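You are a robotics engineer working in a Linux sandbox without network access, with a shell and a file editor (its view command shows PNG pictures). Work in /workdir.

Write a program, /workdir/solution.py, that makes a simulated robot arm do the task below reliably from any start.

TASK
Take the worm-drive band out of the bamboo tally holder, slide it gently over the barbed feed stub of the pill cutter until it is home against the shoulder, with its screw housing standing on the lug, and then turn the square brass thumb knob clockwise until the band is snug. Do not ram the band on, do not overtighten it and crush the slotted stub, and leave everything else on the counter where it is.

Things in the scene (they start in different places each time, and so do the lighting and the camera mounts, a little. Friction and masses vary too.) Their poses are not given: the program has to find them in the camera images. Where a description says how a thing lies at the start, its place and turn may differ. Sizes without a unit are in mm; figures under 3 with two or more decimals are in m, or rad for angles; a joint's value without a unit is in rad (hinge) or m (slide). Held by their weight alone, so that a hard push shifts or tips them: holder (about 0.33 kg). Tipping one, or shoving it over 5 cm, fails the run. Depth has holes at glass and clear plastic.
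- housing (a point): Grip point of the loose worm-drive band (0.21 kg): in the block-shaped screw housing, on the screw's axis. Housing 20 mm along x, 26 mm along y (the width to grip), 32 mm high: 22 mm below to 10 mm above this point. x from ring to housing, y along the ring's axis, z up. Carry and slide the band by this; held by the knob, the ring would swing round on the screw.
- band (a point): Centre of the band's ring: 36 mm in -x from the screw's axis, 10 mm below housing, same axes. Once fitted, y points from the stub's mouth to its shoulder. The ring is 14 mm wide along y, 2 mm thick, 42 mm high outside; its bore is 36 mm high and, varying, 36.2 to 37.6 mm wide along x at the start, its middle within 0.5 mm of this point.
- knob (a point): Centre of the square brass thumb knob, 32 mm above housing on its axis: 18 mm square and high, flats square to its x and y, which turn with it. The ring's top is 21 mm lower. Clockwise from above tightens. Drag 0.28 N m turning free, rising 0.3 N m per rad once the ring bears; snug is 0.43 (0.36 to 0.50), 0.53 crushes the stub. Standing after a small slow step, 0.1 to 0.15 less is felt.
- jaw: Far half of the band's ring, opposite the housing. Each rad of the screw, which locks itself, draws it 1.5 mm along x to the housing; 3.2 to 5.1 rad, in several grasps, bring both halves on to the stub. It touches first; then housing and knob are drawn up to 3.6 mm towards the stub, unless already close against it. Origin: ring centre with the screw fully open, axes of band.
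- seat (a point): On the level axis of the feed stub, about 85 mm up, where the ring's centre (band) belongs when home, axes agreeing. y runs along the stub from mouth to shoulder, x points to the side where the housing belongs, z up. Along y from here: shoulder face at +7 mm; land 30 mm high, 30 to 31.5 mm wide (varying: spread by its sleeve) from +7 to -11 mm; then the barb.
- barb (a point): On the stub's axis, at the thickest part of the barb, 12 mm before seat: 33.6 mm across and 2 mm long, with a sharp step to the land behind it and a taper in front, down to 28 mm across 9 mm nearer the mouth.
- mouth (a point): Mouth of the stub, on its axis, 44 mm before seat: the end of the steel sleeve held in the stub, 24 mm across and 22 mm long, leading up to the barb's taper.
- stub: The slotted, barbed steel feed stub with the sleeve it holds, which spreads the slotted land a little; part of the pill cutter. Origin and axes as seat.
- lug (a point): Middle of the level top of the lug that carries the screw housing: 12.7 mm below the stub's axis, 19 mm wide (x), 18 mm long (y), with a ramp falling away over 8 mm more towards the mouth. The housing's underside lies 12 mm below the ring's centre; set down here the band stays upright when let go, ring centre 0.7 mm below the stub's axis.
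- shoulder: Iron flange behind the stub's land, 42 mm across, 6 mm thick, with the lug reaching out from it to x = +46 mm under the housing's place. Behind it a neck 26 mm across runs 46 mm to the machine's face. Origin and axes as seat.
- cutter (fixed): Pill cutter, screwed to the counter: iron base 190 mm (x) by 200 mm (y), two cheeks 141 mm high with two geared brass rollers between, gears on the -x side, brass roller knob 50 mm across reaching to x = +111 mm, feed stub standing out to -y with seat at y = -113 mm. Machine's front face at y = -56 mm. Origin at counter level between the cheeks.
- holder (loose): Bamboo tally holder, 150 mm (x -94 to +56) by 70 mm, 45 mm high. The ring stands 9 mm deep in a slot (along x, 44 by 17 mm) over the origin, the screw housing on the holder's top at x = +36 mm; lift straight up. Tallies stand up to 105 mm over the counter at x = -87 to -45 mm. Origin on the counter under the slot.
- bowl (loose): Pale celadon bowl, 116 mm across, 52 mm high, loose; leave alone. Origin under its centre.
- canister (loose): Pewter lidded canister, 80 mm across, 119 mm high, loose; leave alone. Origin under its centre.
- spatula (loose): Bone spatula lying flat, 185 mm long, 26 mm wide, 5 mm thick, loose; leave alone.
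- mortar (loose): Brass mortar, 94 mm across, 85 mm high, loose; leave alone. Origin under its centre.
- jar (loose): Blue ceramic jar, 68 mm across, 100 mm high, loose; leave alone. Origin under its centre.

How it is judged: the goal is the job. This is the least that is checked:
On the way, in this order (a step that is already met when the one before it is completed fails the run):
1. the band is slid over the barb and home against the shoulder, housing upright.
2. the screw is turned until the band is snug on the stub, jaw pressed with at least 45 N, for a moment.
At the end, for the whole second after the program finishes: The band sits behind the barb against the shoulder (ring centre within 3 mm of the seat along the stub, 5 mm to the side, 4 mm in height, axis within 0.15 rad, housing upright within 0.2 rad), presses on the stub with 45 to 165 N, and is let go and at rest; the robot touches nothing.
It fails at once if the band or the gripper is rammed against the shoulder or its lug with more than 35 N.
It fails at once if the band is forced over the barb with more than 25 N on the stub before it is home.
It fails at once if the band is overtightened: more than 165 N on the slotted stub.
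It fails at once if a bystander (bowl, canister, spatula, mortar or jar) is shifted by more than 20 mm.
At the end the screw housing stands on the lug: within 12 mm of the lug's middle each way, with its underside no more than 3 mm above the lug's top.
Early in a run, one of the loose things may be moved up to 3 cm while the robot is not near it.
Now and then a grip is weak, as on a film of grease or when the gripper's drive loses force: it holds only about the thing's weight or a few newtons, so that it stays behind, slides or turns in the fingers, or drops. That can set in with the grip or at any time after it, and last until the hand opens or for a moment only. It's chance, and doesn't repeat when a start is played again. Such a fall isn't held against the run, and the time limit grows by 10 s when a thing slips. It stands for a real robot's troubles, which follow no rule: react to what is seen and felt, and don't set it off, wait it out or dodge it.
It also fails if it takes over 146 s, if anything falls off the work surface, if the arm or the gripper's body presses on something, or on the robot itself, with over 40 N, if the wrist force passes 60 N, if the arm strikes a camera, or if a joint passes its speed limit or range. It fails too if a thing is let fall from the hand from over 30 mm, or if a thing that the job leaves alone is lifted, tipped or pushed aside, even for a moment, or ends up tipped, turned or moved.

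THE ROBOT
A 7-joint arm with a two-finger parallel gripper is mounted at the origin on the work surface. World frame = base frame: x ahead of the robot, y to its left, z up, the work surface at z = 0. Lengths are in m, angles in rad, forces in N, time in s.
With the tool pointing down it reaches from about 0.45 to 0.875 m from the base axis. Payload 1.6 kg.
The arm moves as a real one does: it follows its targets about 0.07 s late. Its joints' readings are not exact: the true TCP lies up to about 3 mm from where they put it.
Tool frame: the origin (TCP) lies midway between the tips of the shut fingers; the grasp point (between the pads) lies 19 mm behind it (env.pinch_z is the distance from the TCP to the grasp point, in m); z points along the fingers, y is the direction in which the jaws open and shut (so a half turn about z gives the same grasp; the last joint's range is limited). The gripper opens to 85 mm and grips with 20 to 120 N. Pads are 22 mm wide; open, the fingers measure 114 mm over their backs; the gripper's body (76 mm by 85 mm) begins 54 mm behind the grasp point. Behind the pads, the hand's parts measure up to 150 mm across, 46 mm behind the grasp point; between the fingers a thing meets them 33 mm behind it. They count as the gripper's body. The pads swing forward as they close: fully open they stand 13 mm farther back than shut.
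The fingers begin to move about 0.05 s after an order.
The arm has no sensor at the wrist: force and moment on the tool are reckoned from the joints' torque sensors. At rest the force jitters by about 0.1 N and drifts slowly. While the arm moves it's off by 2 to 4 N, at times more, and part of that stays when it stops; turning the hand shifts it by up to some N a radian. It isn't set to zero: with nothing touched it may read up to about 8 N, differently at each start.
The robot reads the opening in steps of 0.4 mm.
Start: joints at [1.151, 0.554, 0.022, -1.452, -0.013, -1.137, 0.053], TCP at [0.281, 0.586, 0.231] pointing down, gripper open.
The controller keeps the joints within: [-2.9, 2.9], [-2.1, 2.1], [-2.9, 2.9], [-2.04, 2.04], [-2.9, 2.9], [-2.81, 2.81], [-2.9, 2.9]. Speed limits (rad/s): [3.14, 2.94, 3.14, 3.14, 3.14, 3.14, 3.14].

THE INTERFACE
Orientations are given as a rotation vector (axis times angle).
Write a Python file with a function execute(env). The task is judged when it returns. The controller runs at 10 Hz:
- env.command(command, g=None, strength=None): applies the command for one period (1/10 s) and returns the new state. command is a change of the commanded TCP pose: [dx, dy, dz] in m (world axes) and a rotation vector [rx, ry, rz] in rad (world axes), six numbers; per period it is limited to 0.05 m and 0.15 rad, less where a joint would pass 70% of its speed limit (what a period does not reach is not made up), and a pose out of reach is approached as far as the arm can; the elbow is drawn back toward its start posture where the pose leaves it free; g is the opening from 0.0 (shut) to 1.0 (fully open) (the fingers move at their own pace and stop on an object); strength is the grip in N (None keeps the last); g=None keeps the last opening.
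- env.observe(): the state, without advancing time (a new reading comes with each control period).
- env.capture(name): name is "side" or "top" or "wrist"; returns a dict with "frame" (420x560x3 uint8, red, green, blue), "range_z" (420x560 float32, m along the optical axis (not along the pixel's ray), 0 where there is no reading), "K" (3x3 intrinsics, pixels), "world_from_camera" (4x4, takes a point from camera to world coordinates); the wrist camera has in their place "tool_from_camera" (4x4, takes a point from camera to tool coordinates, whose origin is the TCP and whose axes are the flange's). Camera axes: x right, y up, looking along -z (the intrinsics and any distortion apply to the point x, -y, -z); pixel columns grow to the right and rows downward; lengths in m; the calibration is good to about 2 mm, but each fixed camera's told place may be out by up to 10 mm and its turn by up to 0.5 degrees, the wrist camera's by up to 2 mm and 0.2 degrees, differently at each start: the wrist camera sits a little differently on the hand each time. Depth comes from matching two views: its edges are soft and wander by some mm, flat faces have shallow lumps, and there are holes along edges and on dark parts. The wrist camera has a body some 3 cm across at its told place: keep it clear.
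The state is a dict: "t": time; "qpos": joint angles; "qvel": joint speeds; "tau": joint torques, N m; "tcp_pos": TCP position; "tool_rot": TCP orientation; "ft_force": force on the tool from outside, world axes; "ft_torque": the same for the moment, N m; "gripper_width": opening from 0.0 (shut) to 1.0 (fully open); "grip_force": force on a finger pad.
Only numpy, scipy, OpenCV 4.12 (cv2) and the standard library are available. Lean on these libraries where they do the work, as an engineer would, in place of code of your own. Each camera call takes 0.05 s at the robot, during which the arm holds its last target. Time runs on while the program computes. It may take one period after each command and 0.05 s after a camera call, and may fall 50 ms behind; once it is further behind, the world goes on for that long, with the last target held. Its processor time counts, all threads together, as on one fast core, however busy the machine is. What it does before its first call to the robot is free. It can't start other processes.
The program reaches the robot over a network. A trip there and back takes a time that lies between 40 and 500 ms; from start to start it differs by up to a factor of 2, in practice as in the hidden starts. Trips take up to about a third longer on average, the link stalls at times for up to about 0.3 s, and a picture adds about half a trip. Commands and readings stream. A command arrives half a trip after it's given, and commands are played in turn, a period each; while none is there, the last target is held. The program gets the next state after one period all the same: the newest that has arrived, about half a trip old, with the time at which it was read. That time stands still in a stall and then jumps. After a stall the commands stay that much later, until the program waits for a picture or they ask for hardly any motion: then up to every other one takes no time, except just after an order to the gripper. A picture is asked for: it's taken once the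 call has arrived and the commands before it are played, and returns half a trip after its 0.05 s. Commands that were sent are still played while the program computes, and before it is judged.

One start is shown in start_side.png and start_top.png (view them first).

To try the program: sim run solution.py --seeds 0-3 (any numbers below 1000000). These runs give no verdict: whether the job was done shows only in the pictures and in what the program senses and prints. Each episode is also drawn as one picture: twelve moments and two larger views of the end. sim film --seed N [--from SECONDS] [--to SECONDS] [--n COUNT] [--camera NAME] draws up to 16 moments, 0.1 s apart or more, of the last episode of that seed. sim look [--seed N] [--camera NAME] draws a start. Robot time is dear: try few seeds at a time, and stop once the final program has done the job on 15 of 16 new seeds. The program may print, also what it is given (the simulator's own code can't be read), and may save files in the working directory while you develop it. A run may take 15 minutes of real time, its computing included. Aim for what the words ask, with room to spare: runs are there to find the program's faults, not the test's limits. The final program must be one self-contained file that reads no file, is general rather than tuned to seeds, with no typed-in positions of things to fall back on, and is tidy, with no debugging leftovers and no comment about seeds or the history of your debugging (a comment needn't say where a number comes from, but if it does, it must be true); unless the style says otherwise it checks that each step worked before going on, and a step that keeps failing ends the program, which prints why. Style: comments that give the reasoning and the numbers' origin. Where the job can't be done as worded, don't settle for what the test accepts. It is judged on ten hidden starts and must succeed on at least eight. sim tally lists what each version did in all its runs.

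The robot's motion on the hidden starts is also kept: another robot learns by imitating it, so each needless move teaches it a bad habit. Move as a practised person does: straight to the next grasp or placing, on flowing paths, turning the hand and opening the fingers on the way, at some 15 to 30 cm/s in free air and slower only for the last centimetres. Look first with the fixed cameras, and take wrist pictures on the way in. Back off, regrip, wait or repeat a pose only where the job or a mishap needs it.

View /workdir/start_side.png

View /workdir/start_top.png

```bash
cd /workdir; ls -la; sim --help; sim run --help; sim look --help; sim film --help; nproc; python3 -c "import matplotlib; print(matplotlib.__version__)"
```

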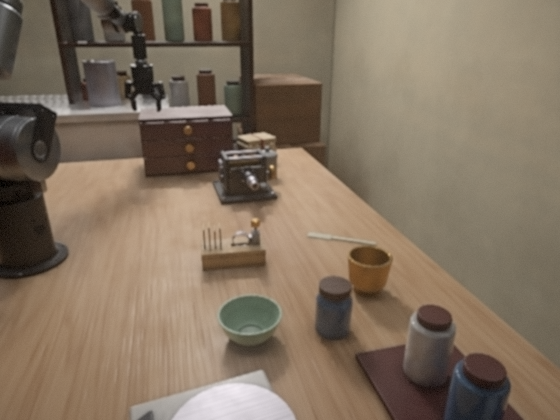

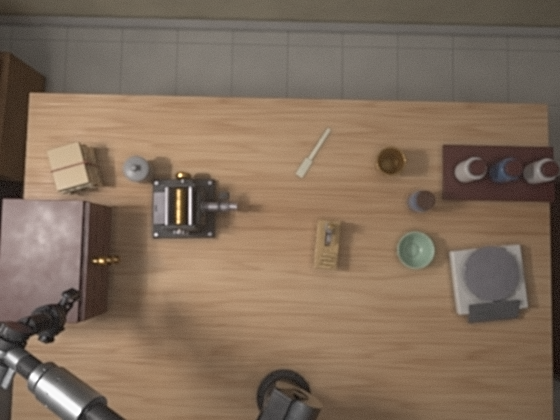

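```text
total 600
drwxr-xr-x  3 agent agent   4096 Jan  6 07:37 .
drwxr-xr-x 23 root  root    4096 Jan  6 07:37 ..
drwxr-xr-x  2 agent agent   4096 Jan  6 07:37 pics
-rw-r--r--  1 agent agent 288115 Jan  1  1970 start_side.png
-rw-r--r--  1 agent agent 309144 Jan  1  1970 start_top.png
usage: sim [-h] {run,look,film,tally} ...

positional arguments:
  {run,look,film,tally}

options:
  -h, --help            show this help message and exit
usage: sim run [-h] [--seeds SEEDS] [--film] program

positional arguments:
  program

options:
  -h, --help     show this help message and exit
  --seeds SEEDS
  --film
usage: sim look [-h] [--seed SEED] [--camera CAMERA]

options:
  -h, --help       show this help message and exit
  --seed SEED
  --camera CAMERA
usage: sim film [-h] [--seed SEED] [--from START] [--to STOP] [--n N]
                [--camera CAMERA]

options:
  -h, --help       show this help message and exit
  --seed SEED
  --from START
  --to STOP
  --n N
  --camera CAMERA
4
Traceback (most recent call last):
  File "<string>", line 1, in <module>
    import matplotlib; print(matplotlib.__version__)
    ^^^^^^^^^^^^^^^^^
ModuleNotFoundError: No module named 'matplotlib'
```

```bash
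cd /workdir; for s in 1 2 3 4; do sim look --seed $s; done; sim look --seed 1 --camera wrist; ls pics; sim tally; python3 -c "import cv2, scipy, numpy, sys; print(cv2.__version__, scipy.__version__, numpy.__version__, sys.version)"
```

```text
picture: /workdir/pics/look_1.png
picture: /workdir/pics/look_2.png
picture: /workdir/pics/look_3.png
picture: /workdir/pics/look_4.png
picture: /workdir/pics/look_5.png
look_1.png
look_2.png
look_3.png
look_4.png
look_5.png
no runs yet
4.12.0 1.16.1 2.3.5 3.13.15 (main, Aug  5 2026, 12:25:43) [GCC 15.3.0]
```

View /workdir/pics/look_1.png

View /workdir/pics/look_2.png

View /workdir/pics/look_3.png

View /workdir/pics/look_5.png

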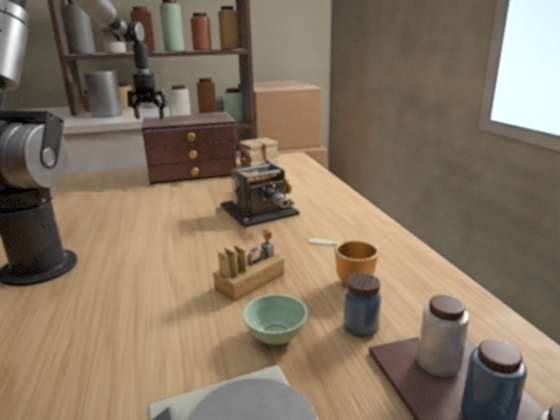

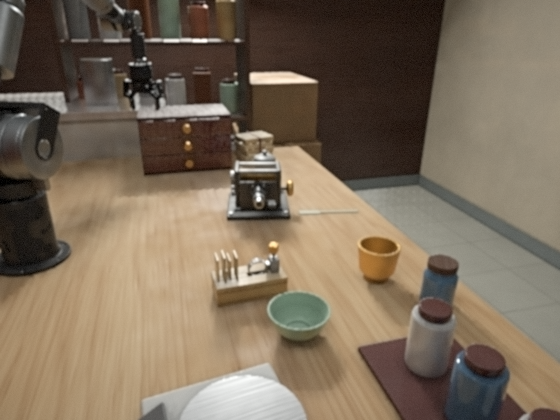

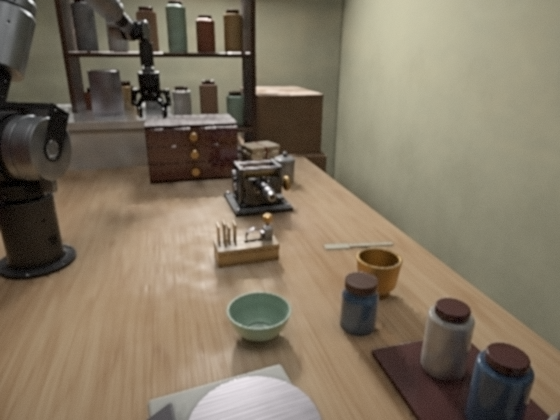

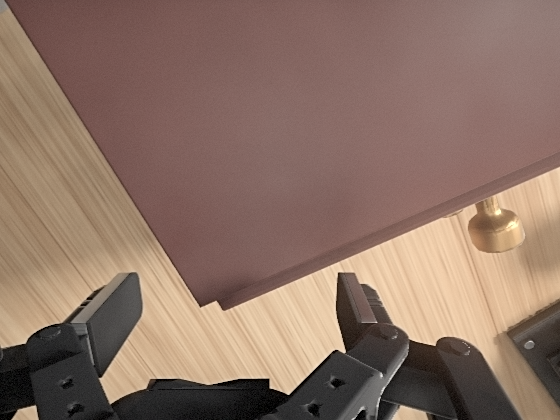

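```bash
mkdir -p /workdir/dev/data; cd /workdir; cat > dev/probe0.py <<'E'
import numpy as np, pickle, time, os
def execute(env):
    s=env.observe(); print(s, env.pinch_z)
    d={'s':s}
    for n in ('top','side','wrist'):
        d[n]=env.capture(n); print(n, env.observe()['t'])
    i=len([f for f in os.listdir('/workdir/dev/data') if f.startswith('p0_')])
    pickle.dump(d,open(f'/workdir/dev/data/p0_{i}_{abs(hash(float(s["ft_force"][0])))%1000}.pkl','wb'))
    for n in ('top','side','wrist'):
        print({k:(v.round(4).tolist()) for k,v in d[n].items() if k not in('frame','range_z')})
    for i in range(3): print(env.command([0]*6)['t'])
E
sim run dev/probe0.py --seeds 0-5; ls dev/data
```

```text
seed 0: ran (4.08 s)
  peaks (forces smoothed over 0.04 s; joint_speed as a share of its limit): {'wrist_N': 0.02, 'joint_speed': 0.0}
  printed:
    {'t': 0.0, 'qpos': array([ 1.15117501,  0.55370072,  0.02251344, -1.45252443, -0.0129225 ,
           -1.13663411,  0.0528469 ]), 'qvel': array([-0.00086393, -0.00069511, -0.00100658,  0.00018874,  0.00096122,
            0.00117771,  0.00017772]), 'tau': array([  0.69056294, -47.8842259 ,  -1.36916226,  12.73241626,
            -0.26952922,  -0.80145506,  -0.13745188]), 'tcp_pos': array([0.281162  , 0.58548563, 0.23087676]), 'tool_rot': array([ 2.65867293e+00,  1.67260875e+00, -1.54721097e-03]), 'ft_force': array([ 2.00067715,  2.19807237, -3.57669308]), 'ft_torque': array([ 0.25369028, -0.47032425, -0.14955919]), 'grip_force': 0.0, 'gripper_width': 0.9987470725995317} 0.0187
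    top 0.5167
    side 1.2833
    wrist 2.0167
    {'K': [[534.0932, 0.0, 285.0858], [0.0, 534.0932, 202.0998], [0.0, 0.0, 1.0]], 'world_from_camera': [[-0.0102, 0.9974, -0.0709, 0.5016], [-0.9999, -0.0101, 0.0014, -0.0046], [0.0007, 0.0709, 0.9975, 1.6927], [0.0, 0.0, 0.0, 1.0]]}
    {'K': [[420.3194, 0.0, 279.27], [0.0, 420.3194, 203.9029], [0.0, 0.0, 1.0]], 'world_from_camera': [[0.968, 0.0831, -0.237, 0.3459], [-0.251, 0.3425, -0.9054, -1.0413], [0.0059, 0.9358, 0.3524, 0.4862], [0.0, 0.0, 0.0, 1.0]]}
    {'K': [[334.6217, 0.0, 280.175], [0.0, 334.6217, 209.4039], [0.0, 0.0, 1.0]], 'tool_from_camera': [[0.0001, 0.9534, 0.3019, 0.0775], [1.0, 0.0, -0.0004, 0.0161], [-0.0004, 0.3019, -0.9534, -0.1436], [0.0, 0.0, 0.0, 1.0]]}
    2.1167
    2.225
    2.3167
seed 1: ran (3.04 s)
  peaks (forces smoothed over 0.04 s; joint_speed as a share of its limit): {'wrist_N': 0.02, 'joint_speed': 0.0}
  printed:
    {'t': 0.0, 'qpos': array([ 1.15120517,  0.55372836,  0.02247137, -1.45255446, -0.01291398,
           -1.13655432,  0.05278727]), 'qvel': array([-0.0007049 , -0.00029122,  0.0010683 ,  0.00112957,  0.00109773,
            0.00035221,  0.00048929]), 'tau': array([  1.01607038, -46.03035081,  -0.72338663,  14.13949297,
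            -0.56496379,   0.56413588,  -0.17053925]), 'tcp_pos': array([0.28116595, 0.58548979, 0.23084931]), 'tool_rot': array([ 2.65863169e+00,  1.67267698e+00, -1.50727690e-03]), 'ft_force': array([-0.12775881, -3.26993836, -0.95398656]), 'ft_torque': array([-0.13438154,  0.04186236, -0.17173675]), 'grip_force': 0.0, 'gripper_width': 0.9987470725995317} 0.0187
    top 0.3083
    side 0.75
    wrist 1.1833
    {'K': [[534.0932, 0.0, 285.0858], [0.0, 534.0932, 202.0998], [0.0, 0.0, 1.0]], 'world_from_camera': [[-0.0203, 0.9968, -0.077, 0.4782], [-0.9998, -0.0207, -0.0035, 0.0072], [-0.0051, 0.0769, 0.997, 1.7113], [0.0, 0.0, 0.0, 1.0]]}
    {'K': [[420.3194, 0.0, 279.27], [0.0, 420.3194, 203.9029], [0.0, 0.0, 1.0]], 'world_from_camera': [[0.9642, 0.121, -0.2359, 0.3453], [-0.2638, 0.3488, -0.8993, -1.027], [-0.0265, 0.9293, 0.3683, 0.5021], [0.0, 0.0, 0.0, 1.0]]}
    {'K': [[334.6217, 0.0, 280.175], [0.0, 334.6217, 209.4039], [0.0, 0.0, 1.0]], 'tool_from_camera': [[0.0001, 0.9534, 0.3019, 0.0775], [1.0, 0.0, -0.0004, 0.0161], [-0.0004, 0.3019, -0.9534, -0.1436], [0.0, 0.0, 0.0, 1.0]]}
    1.2833
    1.3833
    1.4833
seed 2: ran (3.13 s)
  peaks (forces smoothed over 0.04 s; joint_speed as a share of its limit): {'wrist_N': 0.02, 'joint_speed': 0.0}
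  printed:
    {'t': 0.0, 'qpos': array([ 1.15124578,  0.55372939,  0.02249077, -1.45252725, -0.0129468 ,
           -1.13653012,  0.05280737]), 'qvel': array([ 0.00090155,  0.00014269,  0.00054584, -0.00060411,  0.00096348,
           -0.0002027 ,  0.00015312]), 'tau': array([ 1.56175166e-03, -4.77486432e+01, -1.97049144e+00,  1.40035474e+01,
           -9.29733856e-01, -1.44148382e-02, -2.55455562e-02]), 'tcp_pos': array([0.28114942, 0.58552328, 0.23085926]), 'tool_rot': array([ 2.65860052e+00,  1.67275110e+00, -1.42444327e-03]), 'ft_force': array([-0.16431228, -0.28044185, -3.38197446]), 'ft_torque': array([ 0.1485156 ,  0.22240113, -0.02956687]), 'grip_force': 0.0, 'gripper_width': 0.9987470725995317} 0.0187
    top 0.325
    side 0.7833
    wrist 1.2417
    {'K': [[534.0932, 0.0, 285.0858], [0.0, 534.0932, 202.0998], [0.0, 0.0, 1.0]], 'world_from_camera': [[0.0115, 0.997, -0.0769, 0.493], [-0.9998, 0.0129, 0.0166, 0.0218], [0.0176, 0.0767, 0.9969, 1.7226], [0.0, 0.0, 0.0, 1.0]]}
    {'K': [[420.3194, 0.0, 279.27], [0.0, 420.3194, 203.9029], [0.0, 0.0, 1.0]], 'world_from_camera': [[0.9633, 0.0913, -0.2523, 0.3434], [-0.268, 0.3737, -0.888, -1.0215], [0.0132, 0.923, 0.3845, 0.5251], [0.0, 0.0, 0.0, 1.0]]}
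    {'K': [[334.6217, 0.0, 280.175], [0.0, 334.6217, 209.4039], [0.0, 0.0, 1.0]], 'tool_from_camera': [[0.0001, 0.9534, 0.3019, 0.0775], [1.0, 0.0, -0.0004, 0.0161], [-0.0004, 0.3019, -0.9534, -0.1436], [0.0, 0.0, 0.0, 1.0]]}
    1.35
    1.45
    1.55
seed 3: ran (3.08 s)
  peaks (forces smoothed over 0.04 s; joint_speed as a share of its limit): {'wrist_N': 0.02, 'joint_speed': 0.0}
  printed:
    {'t': 0.0, 'qpos': array([ 1.15121652,  0.55372397,  0.02246064, -1.45253068, -0.01287338,
           -1.13657021,  0.05281689]), 'qvel': array([ 3.33868415e-04,  3.57330539e-04, -3.20520930e-04, -3.50893029e-04,
            4.36588891e-04, -1.13500832e-03,  1.12933167e-05]), 'tau': array([ 6.25598979e-01, -4.45727634e+01, -1.17649949e+00,  1.15037543e+01,
           -2.60068596e-01, -3.15315570e-01, -1.91115609e-02]), 'tcp_pos': array([0.2811566 , 0.5854995 , 0.23086004]), 'tool_rot': array([ 2.65869645e+00,  1.67263464e+00, -1.51970232e-03]), 'ft_force': array([1.39457004, 0.77344686, 1.65190091]), 'ft_torque': array([ 0.09915293, -0.1372097 , -0.03531224]), 'grip_force': 0.0, 'gripper_width': 0.9987470725995317} 0.0187
    top 0.3083
    side 0.7667
    wrist 1.2083
    {'K': [[534.0932, 0.0, 285.0858], [0.0, 534.0932, 202.0998], [0.0, 0.0, 1.0]], 'world_from_camera': [[0.0236, 0.9983, -0.0534, 0.5066], [-0.9997, 0.0234, -0.004, 0.006], [-0.0028, 0.0535, 0.9986, 1.7205], [0.0, 0.0, 0.0, 1.0]]}
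    {'K': [[420.3194, 0.0, 279.27], [0.0, 420.3194, 203.9029], [0.0, 0.0, 1.0]], 'world_from_camera': [[0.9646, 0.0823, -0.2505, 0.3254], [-0.2634, 0.347, -0.9001, -1.0136], [0.0128, 0.9343, 0.3564, 0.4888], [0.0, 0.0, 0.0, 1.0]]}
    {'K': [[334.6217, 0.0, 280.175], [0.0, 334.6217, 209.4039], [0.0, 0.0, 1.0]], 'tool_from_camera': [[0.0001, 0.9534, 0.3019, 0.0775], [1.0, 0.0, -0.0004, 0.0161], [-0.0004, 0.3019, -0.9534, -0.1436], [0.0, 0.0, 0.0, 1.0]]}
    1.3167
    1.4083
    1.5083
seed 4: ran (4.0 s)
  peaks (forces smoothed over 0.04 s; joint_speed as a share of its limit): {'wrist_N': 0.02, 'joint_speed': 0.0}
  printed:
    {'t': 0.0, 'qpos': array([ 1.15121228,  0.55372963,  0.02248225, -1.45250649, -0.01290769,
           -1.13657227,  0.05275142]), 'qvel': array([-9.08288581e-05, -7.27645317e-04, -6.05180085e-04,  4.45230265e-04,
            8.53692218e-04, -6.91144211e-04,  8.47356835e-06]), 'tau': array([ -1.99548338, -46.27211355,  -3.30579076,  14.23372442,
            -1.70364937,   0.72664389,  -0.25854927]), 'tcp_pos': array([0.28116184, 0.5855119 , 0.23086579]), 'tool_rot': array([ 2.65861256e+00,  1.67275587e+00, -1.48035301e-03]), 'ft_force': array([-4.35427758, -1.07287591, -0.90974182]), 'ft_torque': array([-0.09491296,  0.66057262, -0.23810458]), 'grip_force': 0.0, 'gripper_width': 0.9987470725995317} 0.0187
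    top 0.5083
    side 1.2167
    wrist 1.95
    {'K': [[534.0932, 0.0, 285.0858], [0.0, 534.0932, 202.0998], [0.0, 0.0, 1.0]], 'world_from_camera': [[0.0107, 0.9966, -0.0815, 0.4816], [-0.9999, 0.0096, -0.014, -0.0057], [-0.0131, 0.0816, 0.9966, 1.7106], [0.0, 0.0, 0.0, 1.0]]}
    {'K': [[420.3194, 0.0, 279.27], [0.0, 420.3194, 203.9029], [0.0, 0.0, 1.0]], 'world_from_camera': [[0.9768, 0.0807, -0.1983, 0.3604], [-0.2141, 0.3595, -0.9082, -1.0567], [-0.002, 0.9296, 0.3685, 0.5166], [0.0, 0.0, 0.0, 1.0]]}
    {'K': [[334.6217, 0.0, 280.175], [0.0, 334.6217, 209.4039], [0.0, 0.0, 1.0]], 'tool_from_camera': [[0.0001, 0.9534, 0.3019, 0.0775], [1.0, 0.0, -0.0004, 0.0161], [-0.0004, 0.3019, -0.9534, -0.1436], [0.0, 0.0, 0.0, 1.0]]}
    2.0417
    2.1417
    2.2417
seed 5: ran (3.23 s)
  peaks (forces smoothed over 0.04 s; joint_speed as a share of its limit): {'wrist_N': 0.02, 'joint_speed': 0.0}
  printed:
    {'t': 0.0, 'qpos': array([ 1.15121879,  0.55369765,  0.02247441, -1.45257668, -0.01290196,
           -1.13661017,  0.05274229]), 'qvel': array([-0.00030981, -0.00120873,  0.00022481,  0.00017179,  0.00091596,
           -0.00184493, -0.00062207]), 'tau': array([ 8.97904860e-02, -4.64336500e+01, -1.34752249e+00,  1.42353698e+01,
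           -1.62805773e-02,  9.06395197e-01,  4.67186784e-01]), 'tcp_pos': array([0.28114299, 0.5854713 , 0.2308602 ]), 'tool_rot': array([ 2.65856963e+00,  1.67274257e+00, -1.57876406e-03]), 'ft_force': array([-0.18224049, -2.33605137, -0.70453608]), 'ft_torque': array([-0.69885073, -0.080224  ,  0.46562338]), 'grip_force': 0.0, 'gripper_width': 0.9987470725995317} 0.0187
    top 0.3417
    side 0.8417
    wrist 1.3333
    {'K': [[534.0932, 0.0, 285.0858], [0.0, 534.0932, 202.0998], [0.0, 0.0, 1.0]], 'world_from_camera': [[-0.0188, 0.9975, -0.0676, 0.4921], [-0.9998, -0.018, 0.0131, 0.0171], [0.0118, 0.0678, 0.9976, 1.7005], [0.0, 0.0, 0.0, 1.0]]}
    {'K': [[420.3194, 0.0, 279.27], [0.0, 420.3194, 203.9029], [0.0, 0.0, 1.0]], 'world_from_camera': [[0.9634, 0.1146, -0.2423, 0.3254], [-0.267, 0.3291, -0.9058, -1.03], [-0.024, 0.9373, 0.3477, 0.5084], [0.0, 0.0, 0.0, 1.0]]}
    {'K': [[334.6217, 0.0, 280.175], [0.0, 334.6217, 209.4039], [0.0, 0.0, 1.0]], 'tool_from_camera': [[0.0001, 0.9534, 0.3019, 0.0775], [1.0, 0.0, -0.0004, 0.0161], [-0.0004, 0.3019, -0.9534, -0.1436], [0.0, 0.0, 0.0, 1.0]]}
    1.4417
    1.5333
    1.6333
seed 0 drawn, picture: /workdir/pics/film_6_0.png
seed 1 drawn, picture: /workdir/pics/film_6_1.png
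seed 2 drawn, picture: /workdir/pics/film_6_2.png
seed 3 drawn, picture: /workdir/pics/film_6_3.png
seed 4 drawn, picture: /workdir/pics/film_6_4.png
seed 5 drawn, picture: /workdir/pics/film_6_5.png
6 run
p0_0_385.pkl
p0_1_672.pkl
p0_2_336.pkl
p0_3_842.pkl
p0_4_32.pkl
p0_5_132.pkl
```

```bash
cd /workdir/dev; cat > util.py <<'E'
import numpy as np, cv2, pickle, glob
from scipy.spatial.transform import Rotation as Rot
def cloud(im,T):
    z=im['range_z'];K=im['K'];v,u=np.mgrid[:420,:560]
    P=np.stack([(u-K[0,2])/K[0,0]*z,-(v-K[1,2])/K[1,1]*z,-z],-1)
    return P@T[:3,:3].T+T[:3,3], z>0
def cm(a,lo,hi,ok=None):
    c=cv2.applyColorMap((np.clip((a-lo)/(hi-lo),0,1)*255).astype(np.uint8),cv2.COLORMAP_TURBO)
    if ok is not None:c[~ok]=0
    return c
E
cat > v0.py <<'E'
from util import *
rows=[]
for f in sorted(glob.glob('data/p0_*'))[:6]:
    d=pickle.load(open(f,'rb'));im=d['top']
    P,ok=cloud(im,im['world_from_camera'])
    sl=np.s_[130:300,110:420]
    a=np.hstack([im['frame'][sl][...,::-1],cm(P[...,2],-0.02,0.16,ok)[sl]])
    rows.append(cv2.resize(a,None,fx=2,fy=2,interpolation=cv2.INTER_NEAREST))
cv2.imwrite('a.png',np.vstack(rows[:3]));cv2.imwrite('b.png',np.vstack(rows[3:]))
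rows=[]
for f in sorted(glob.glob('data/p0_*'))[:3]:
    d=pickle.load(open(f,'rb'));im=d['side']
    P,ok=cloud(im,im['world_from_camera'])
    sl=np.s_[130:310,160:370]
    a=np.hstack([im['frame'][sl][...,::-1],cm(P[...,2],-0.02,0.16,ok)[sl]])
    rows.append(cv2.resize(a,None,fx=2.5,fy=2.5,interpolation=cv2.INTER_NEAREST))
cv2.imwrite('c.png',np.vstack(rows))
E
python3 v0.py
```

View /workdir/dev/a.png

View /workdir/dev/b.png

View /workdir/dev/c.png

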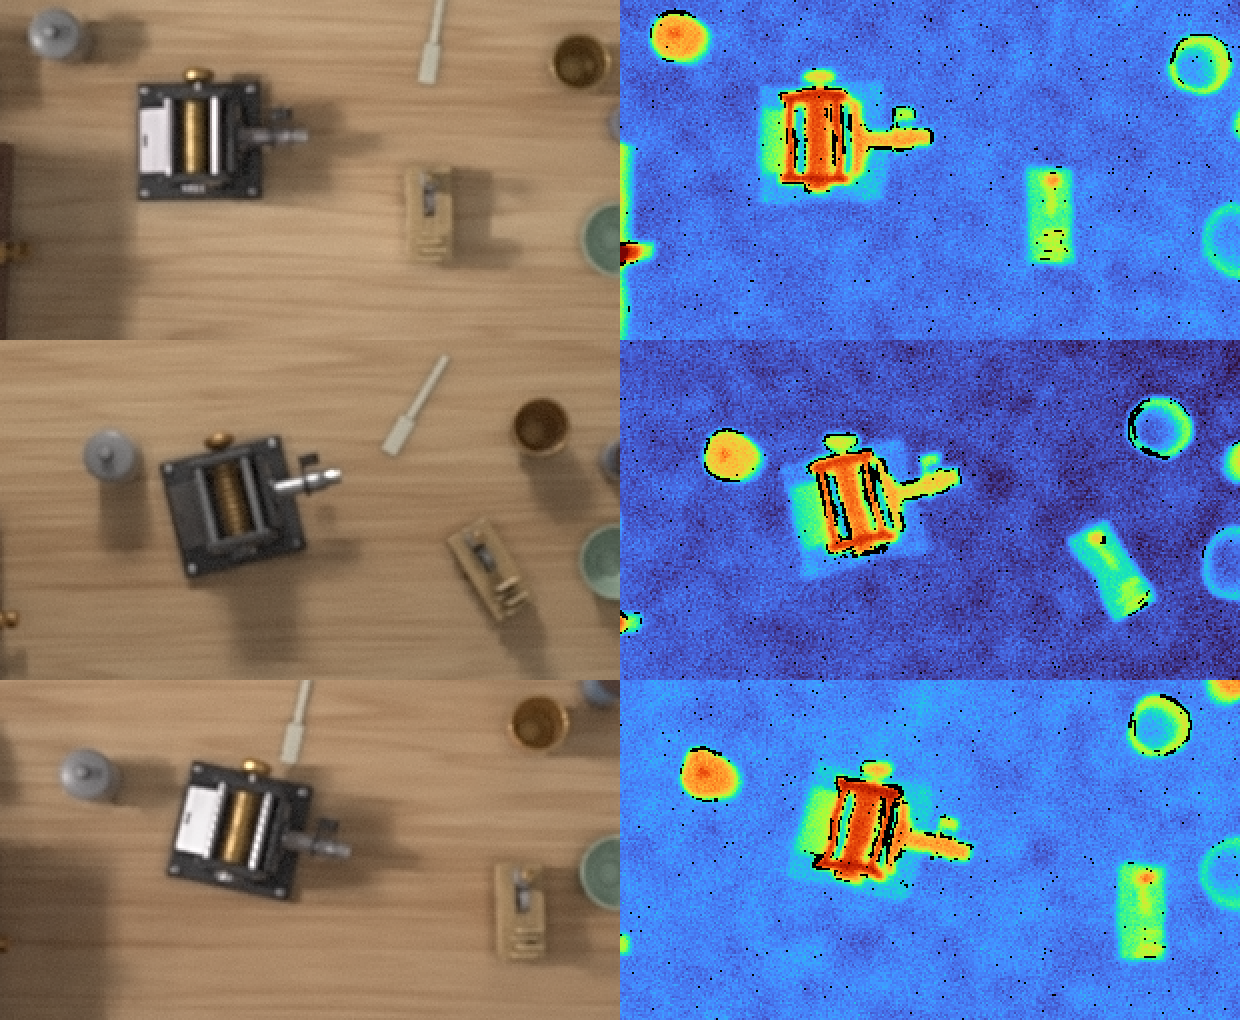

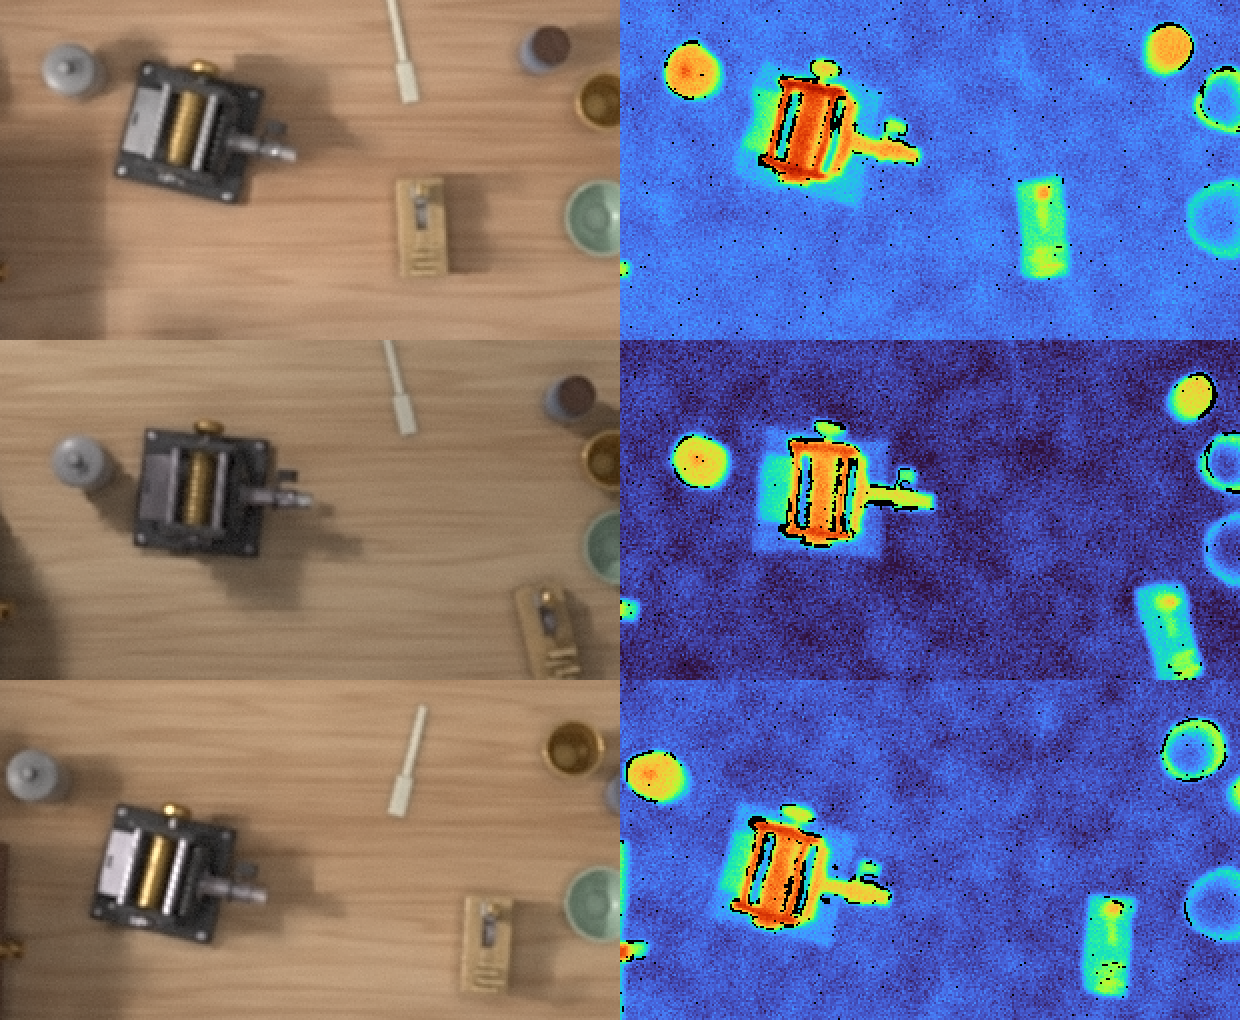

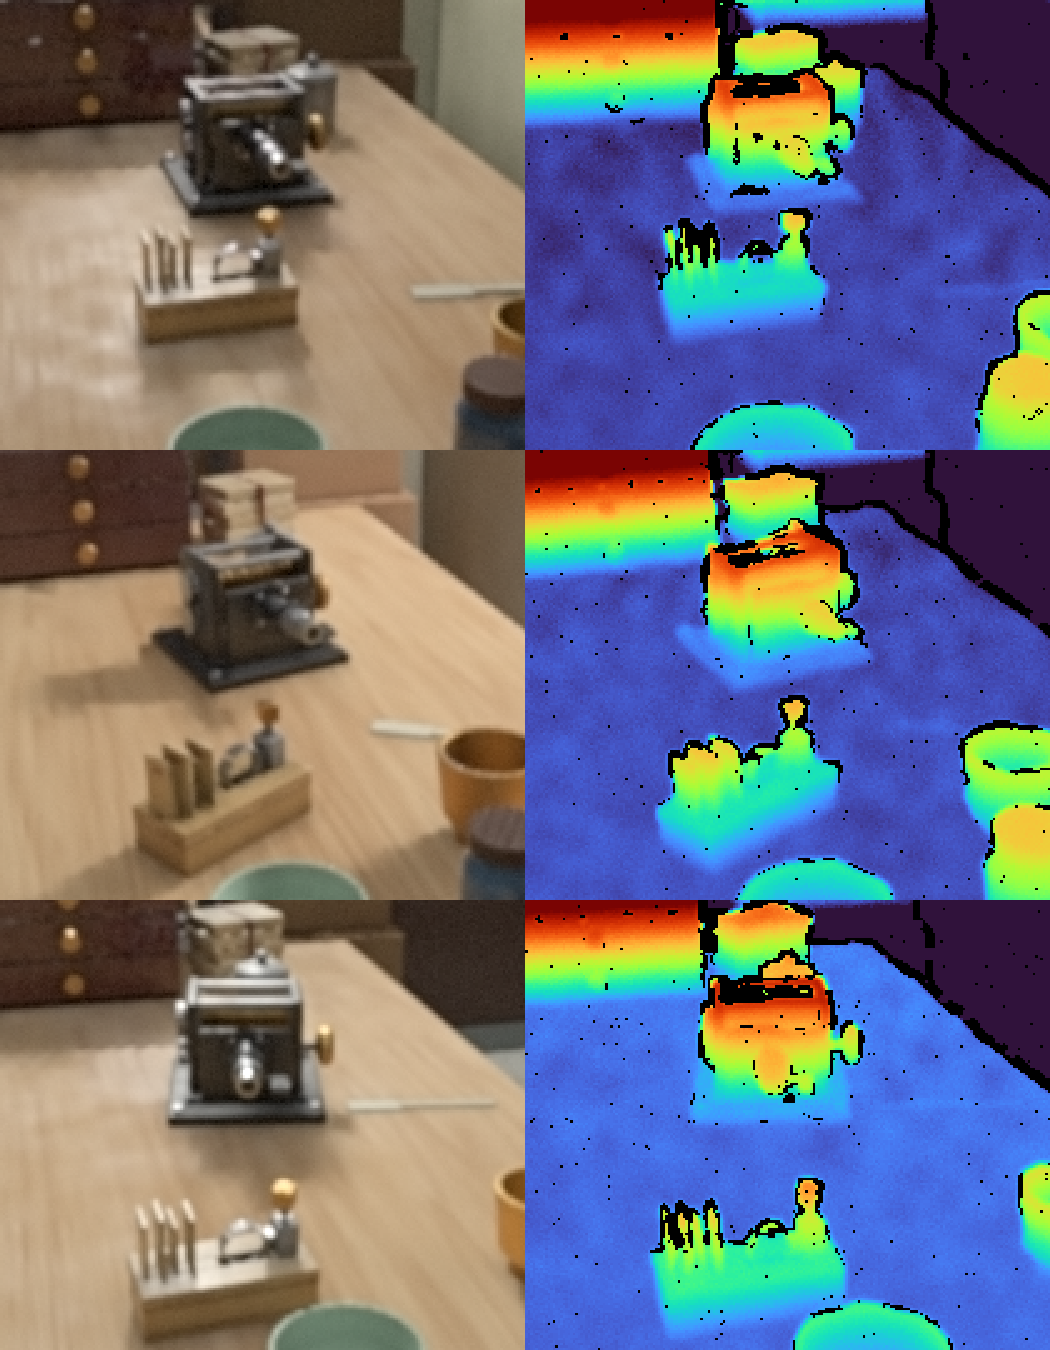

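```bash
cd /workdir/dev; cat > coarse.py <<'E'
import numpy as np, cv2
from scipy.spatial.transform import Rotation as Rot
from scipy.optimize import least_squares, minimize
from scipy import ndimage
MM=1e-3
def cloud(shot, cam):
    z,K=shot['range_z'],shot['K']
    v,u=np.mgrid[:z.shape[0],:z.shape[1]]
    pts=np.stack([(u-K[0,2])/K[0,0]*z,-(v-K[1,2])/K[1,1]*z,-z],-1)
    return pts[z>0]@cam[:3,:3].T+cam[:3,3]
def level(pts):
    flat=pts[::7]; A=np.c_[flat[:,:2],np.ones(len(flat))]
    plane=np.array([0,0,np.median(flat[np.abs(flat[:,2])<0.04,2])])
    for tol in (0.02,0.01,0.006):
        on=np.abs(flat[:,2]-A@plane)<tol
        plane=np.linalg.lstsq(A[on],flat[on,2],rcond=None)[0]
    return np.c_[pts[:,:2],pts[:,2]-pts[:,:2]@plane[:2]-plane[2]]
CUTTER=[(-110,110,-175,115,0),(-95,95,-100,100,14),(-72,72,-56,56,125),(-15,15,-157,-56,98),(20,46,-125,-100,70),(85,111,-25,25,90)]
HOLDER=[(-110,72,-51,51,0),(-94,56,-35,35,45),(-87,-45,-22,22,70),(-21,26,-7,7,70),(26,46,-11,11,100)]
def relief(boxes,x,y):
    h=np.full(x.shape,np.nan,np.float32)
    for x0,x1,y0,y1,top in boxes:
        h[(x>=x0*MM)&(x<=x1*MM)&(y>=y0*MM)&(y<=y1*MM)]=top*MM
    return h
def height_map(pts,lo,shape,cell):
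    ij=np.round((pts[:,:2]-lo)/cell).astype(int)
    ok=((ij>=0)&(ij<shape)).all(1)&(pts[:,2]>-0.03)
    k=np.ravel_multi_index(ij[ok].T,shape)
    n=np.bincount(k,minlength=np.prod(shape)).reshape(shape)
    h=np.bincount(k,np.minimum(pts[ok,2],0.2),np.prod(shape)).reshape(shape)/np.maximum(n,1)
    near=ndimage.distance_transform_edt(n==0,return_distances=False,return_indices=True)
    return h[tuple(near)].astype(np.float32)
def match(hmap,lo,cell,boxes,yaws):
    r=int(np.hypot(*np.abs(np.array(boxes[0][:4])).reshape(2,2).max(1))*MM/cell)
    X,Y=np.mgrid[-r:r+1,-r:r+1]*cell
    best=(np.inf,)
    for yaw in yaws:
        c,s=np.cos(yaw),np.sin(yaw)
        t=relief(boxes,c*X+s*Y,c*Y-s*X); m=np.isfinite(t).astype(np.float32)
        e=cv2.matchTemplate(hmap,np.nan_to_num(t),cv2.TM_SQDIFF,mask=m)/m.sum()
        ij=np.unravel_index(e.argmin(),e.shape)
        if e[ij]<best[0]: best=(e[ij],lo+(np.array(ij)+r)*cell,yaw)
    return best
def locate(pts,boxes):
    lo=np.array([0.15,-0.75]);cell=0.01
    _,xy,yaw=match(height_map(pts,lo,(90,150),cell),lo,cell,boxes,np.radians(np.arange(-180,180,12)))
    cell=0.004; n=int(np.hypot(*np.abs(np.array(boxes[0][:4])).reshape(2,2).max(1))*MM/cell)+6
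    lo=xy-n*cell
    e,xy,yaw=match(height_map(pts,lo,(2*n+1,2*n+1),cell),lo,cell,boxes,yaw+np.radians(np.arange(-12,13,2)))
    return xy,yaw,np.sqrt(e)
E
cat > v1.py <<'E'
import glob,pickle,time
from coarse import *
from util import cm
acc={'c':[],'h':[]}
for f in sorted(glob.glob('data/p0_*')):
    d=pickle.load(open(f,'rb'));im=d['top']
    t=time.process_time()
    P=level(cloud(im,im['world_from_camera']))
    for k,b in(('c',CUTTER),('h',HOLDER)):
        xy,yaw,e=locate(P,b); print(k,xy.round(3),round(np.degrees(yaw)),round(e,4),end=' | ')
        Q=(P-[*xy,0])@Rot.from_euler('z',yaw).as_matrix()
        acc[k].append(height_map(Q,np.array([-.2,-.2]),(100,100),.004))
    print(time.process_time()-t)
cv2.imwrite('a.png',cv2.resize(np.hstack([cm(np.mean(acc[k],0),0,.15) for k in 'ch']),None,fx=6,fy=6,interpolation=0))
E
OMP_NUM_THREADS=1 OPENBLAS_NUM_THREADS=1 python3 v1.py
```

View /workdir/dev/a.png

```text
c [0.6   0.246] 0 0.0298 | h [ 0.506 -0.114] 0 0.0108 | 0.18439349
c [0.584 0.19 ] 14 0.029 | h [ 0.486 -0.196] 30 0.0115 | 0.17594694999999994
c [0.61 0.16] -10 0.0282 | h [ 0.506 -0.276] 2 0.0116 | 0.16772114000000005
c [0.64  0.236] -14 0.0291 | h [ 0.506 -0.116] 2 0.0109 | 0.17664859899999996
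c [0.598 0.22 ] -6 0.0299 | h [ 0.384 -0.31 ] 12 0.0126 | 0.16922568000000004
c [0.536 0.306] -12 0.0293 | h [ 0.454 -0.2  ] -2 0.0114 | 0.17008497999999994
```

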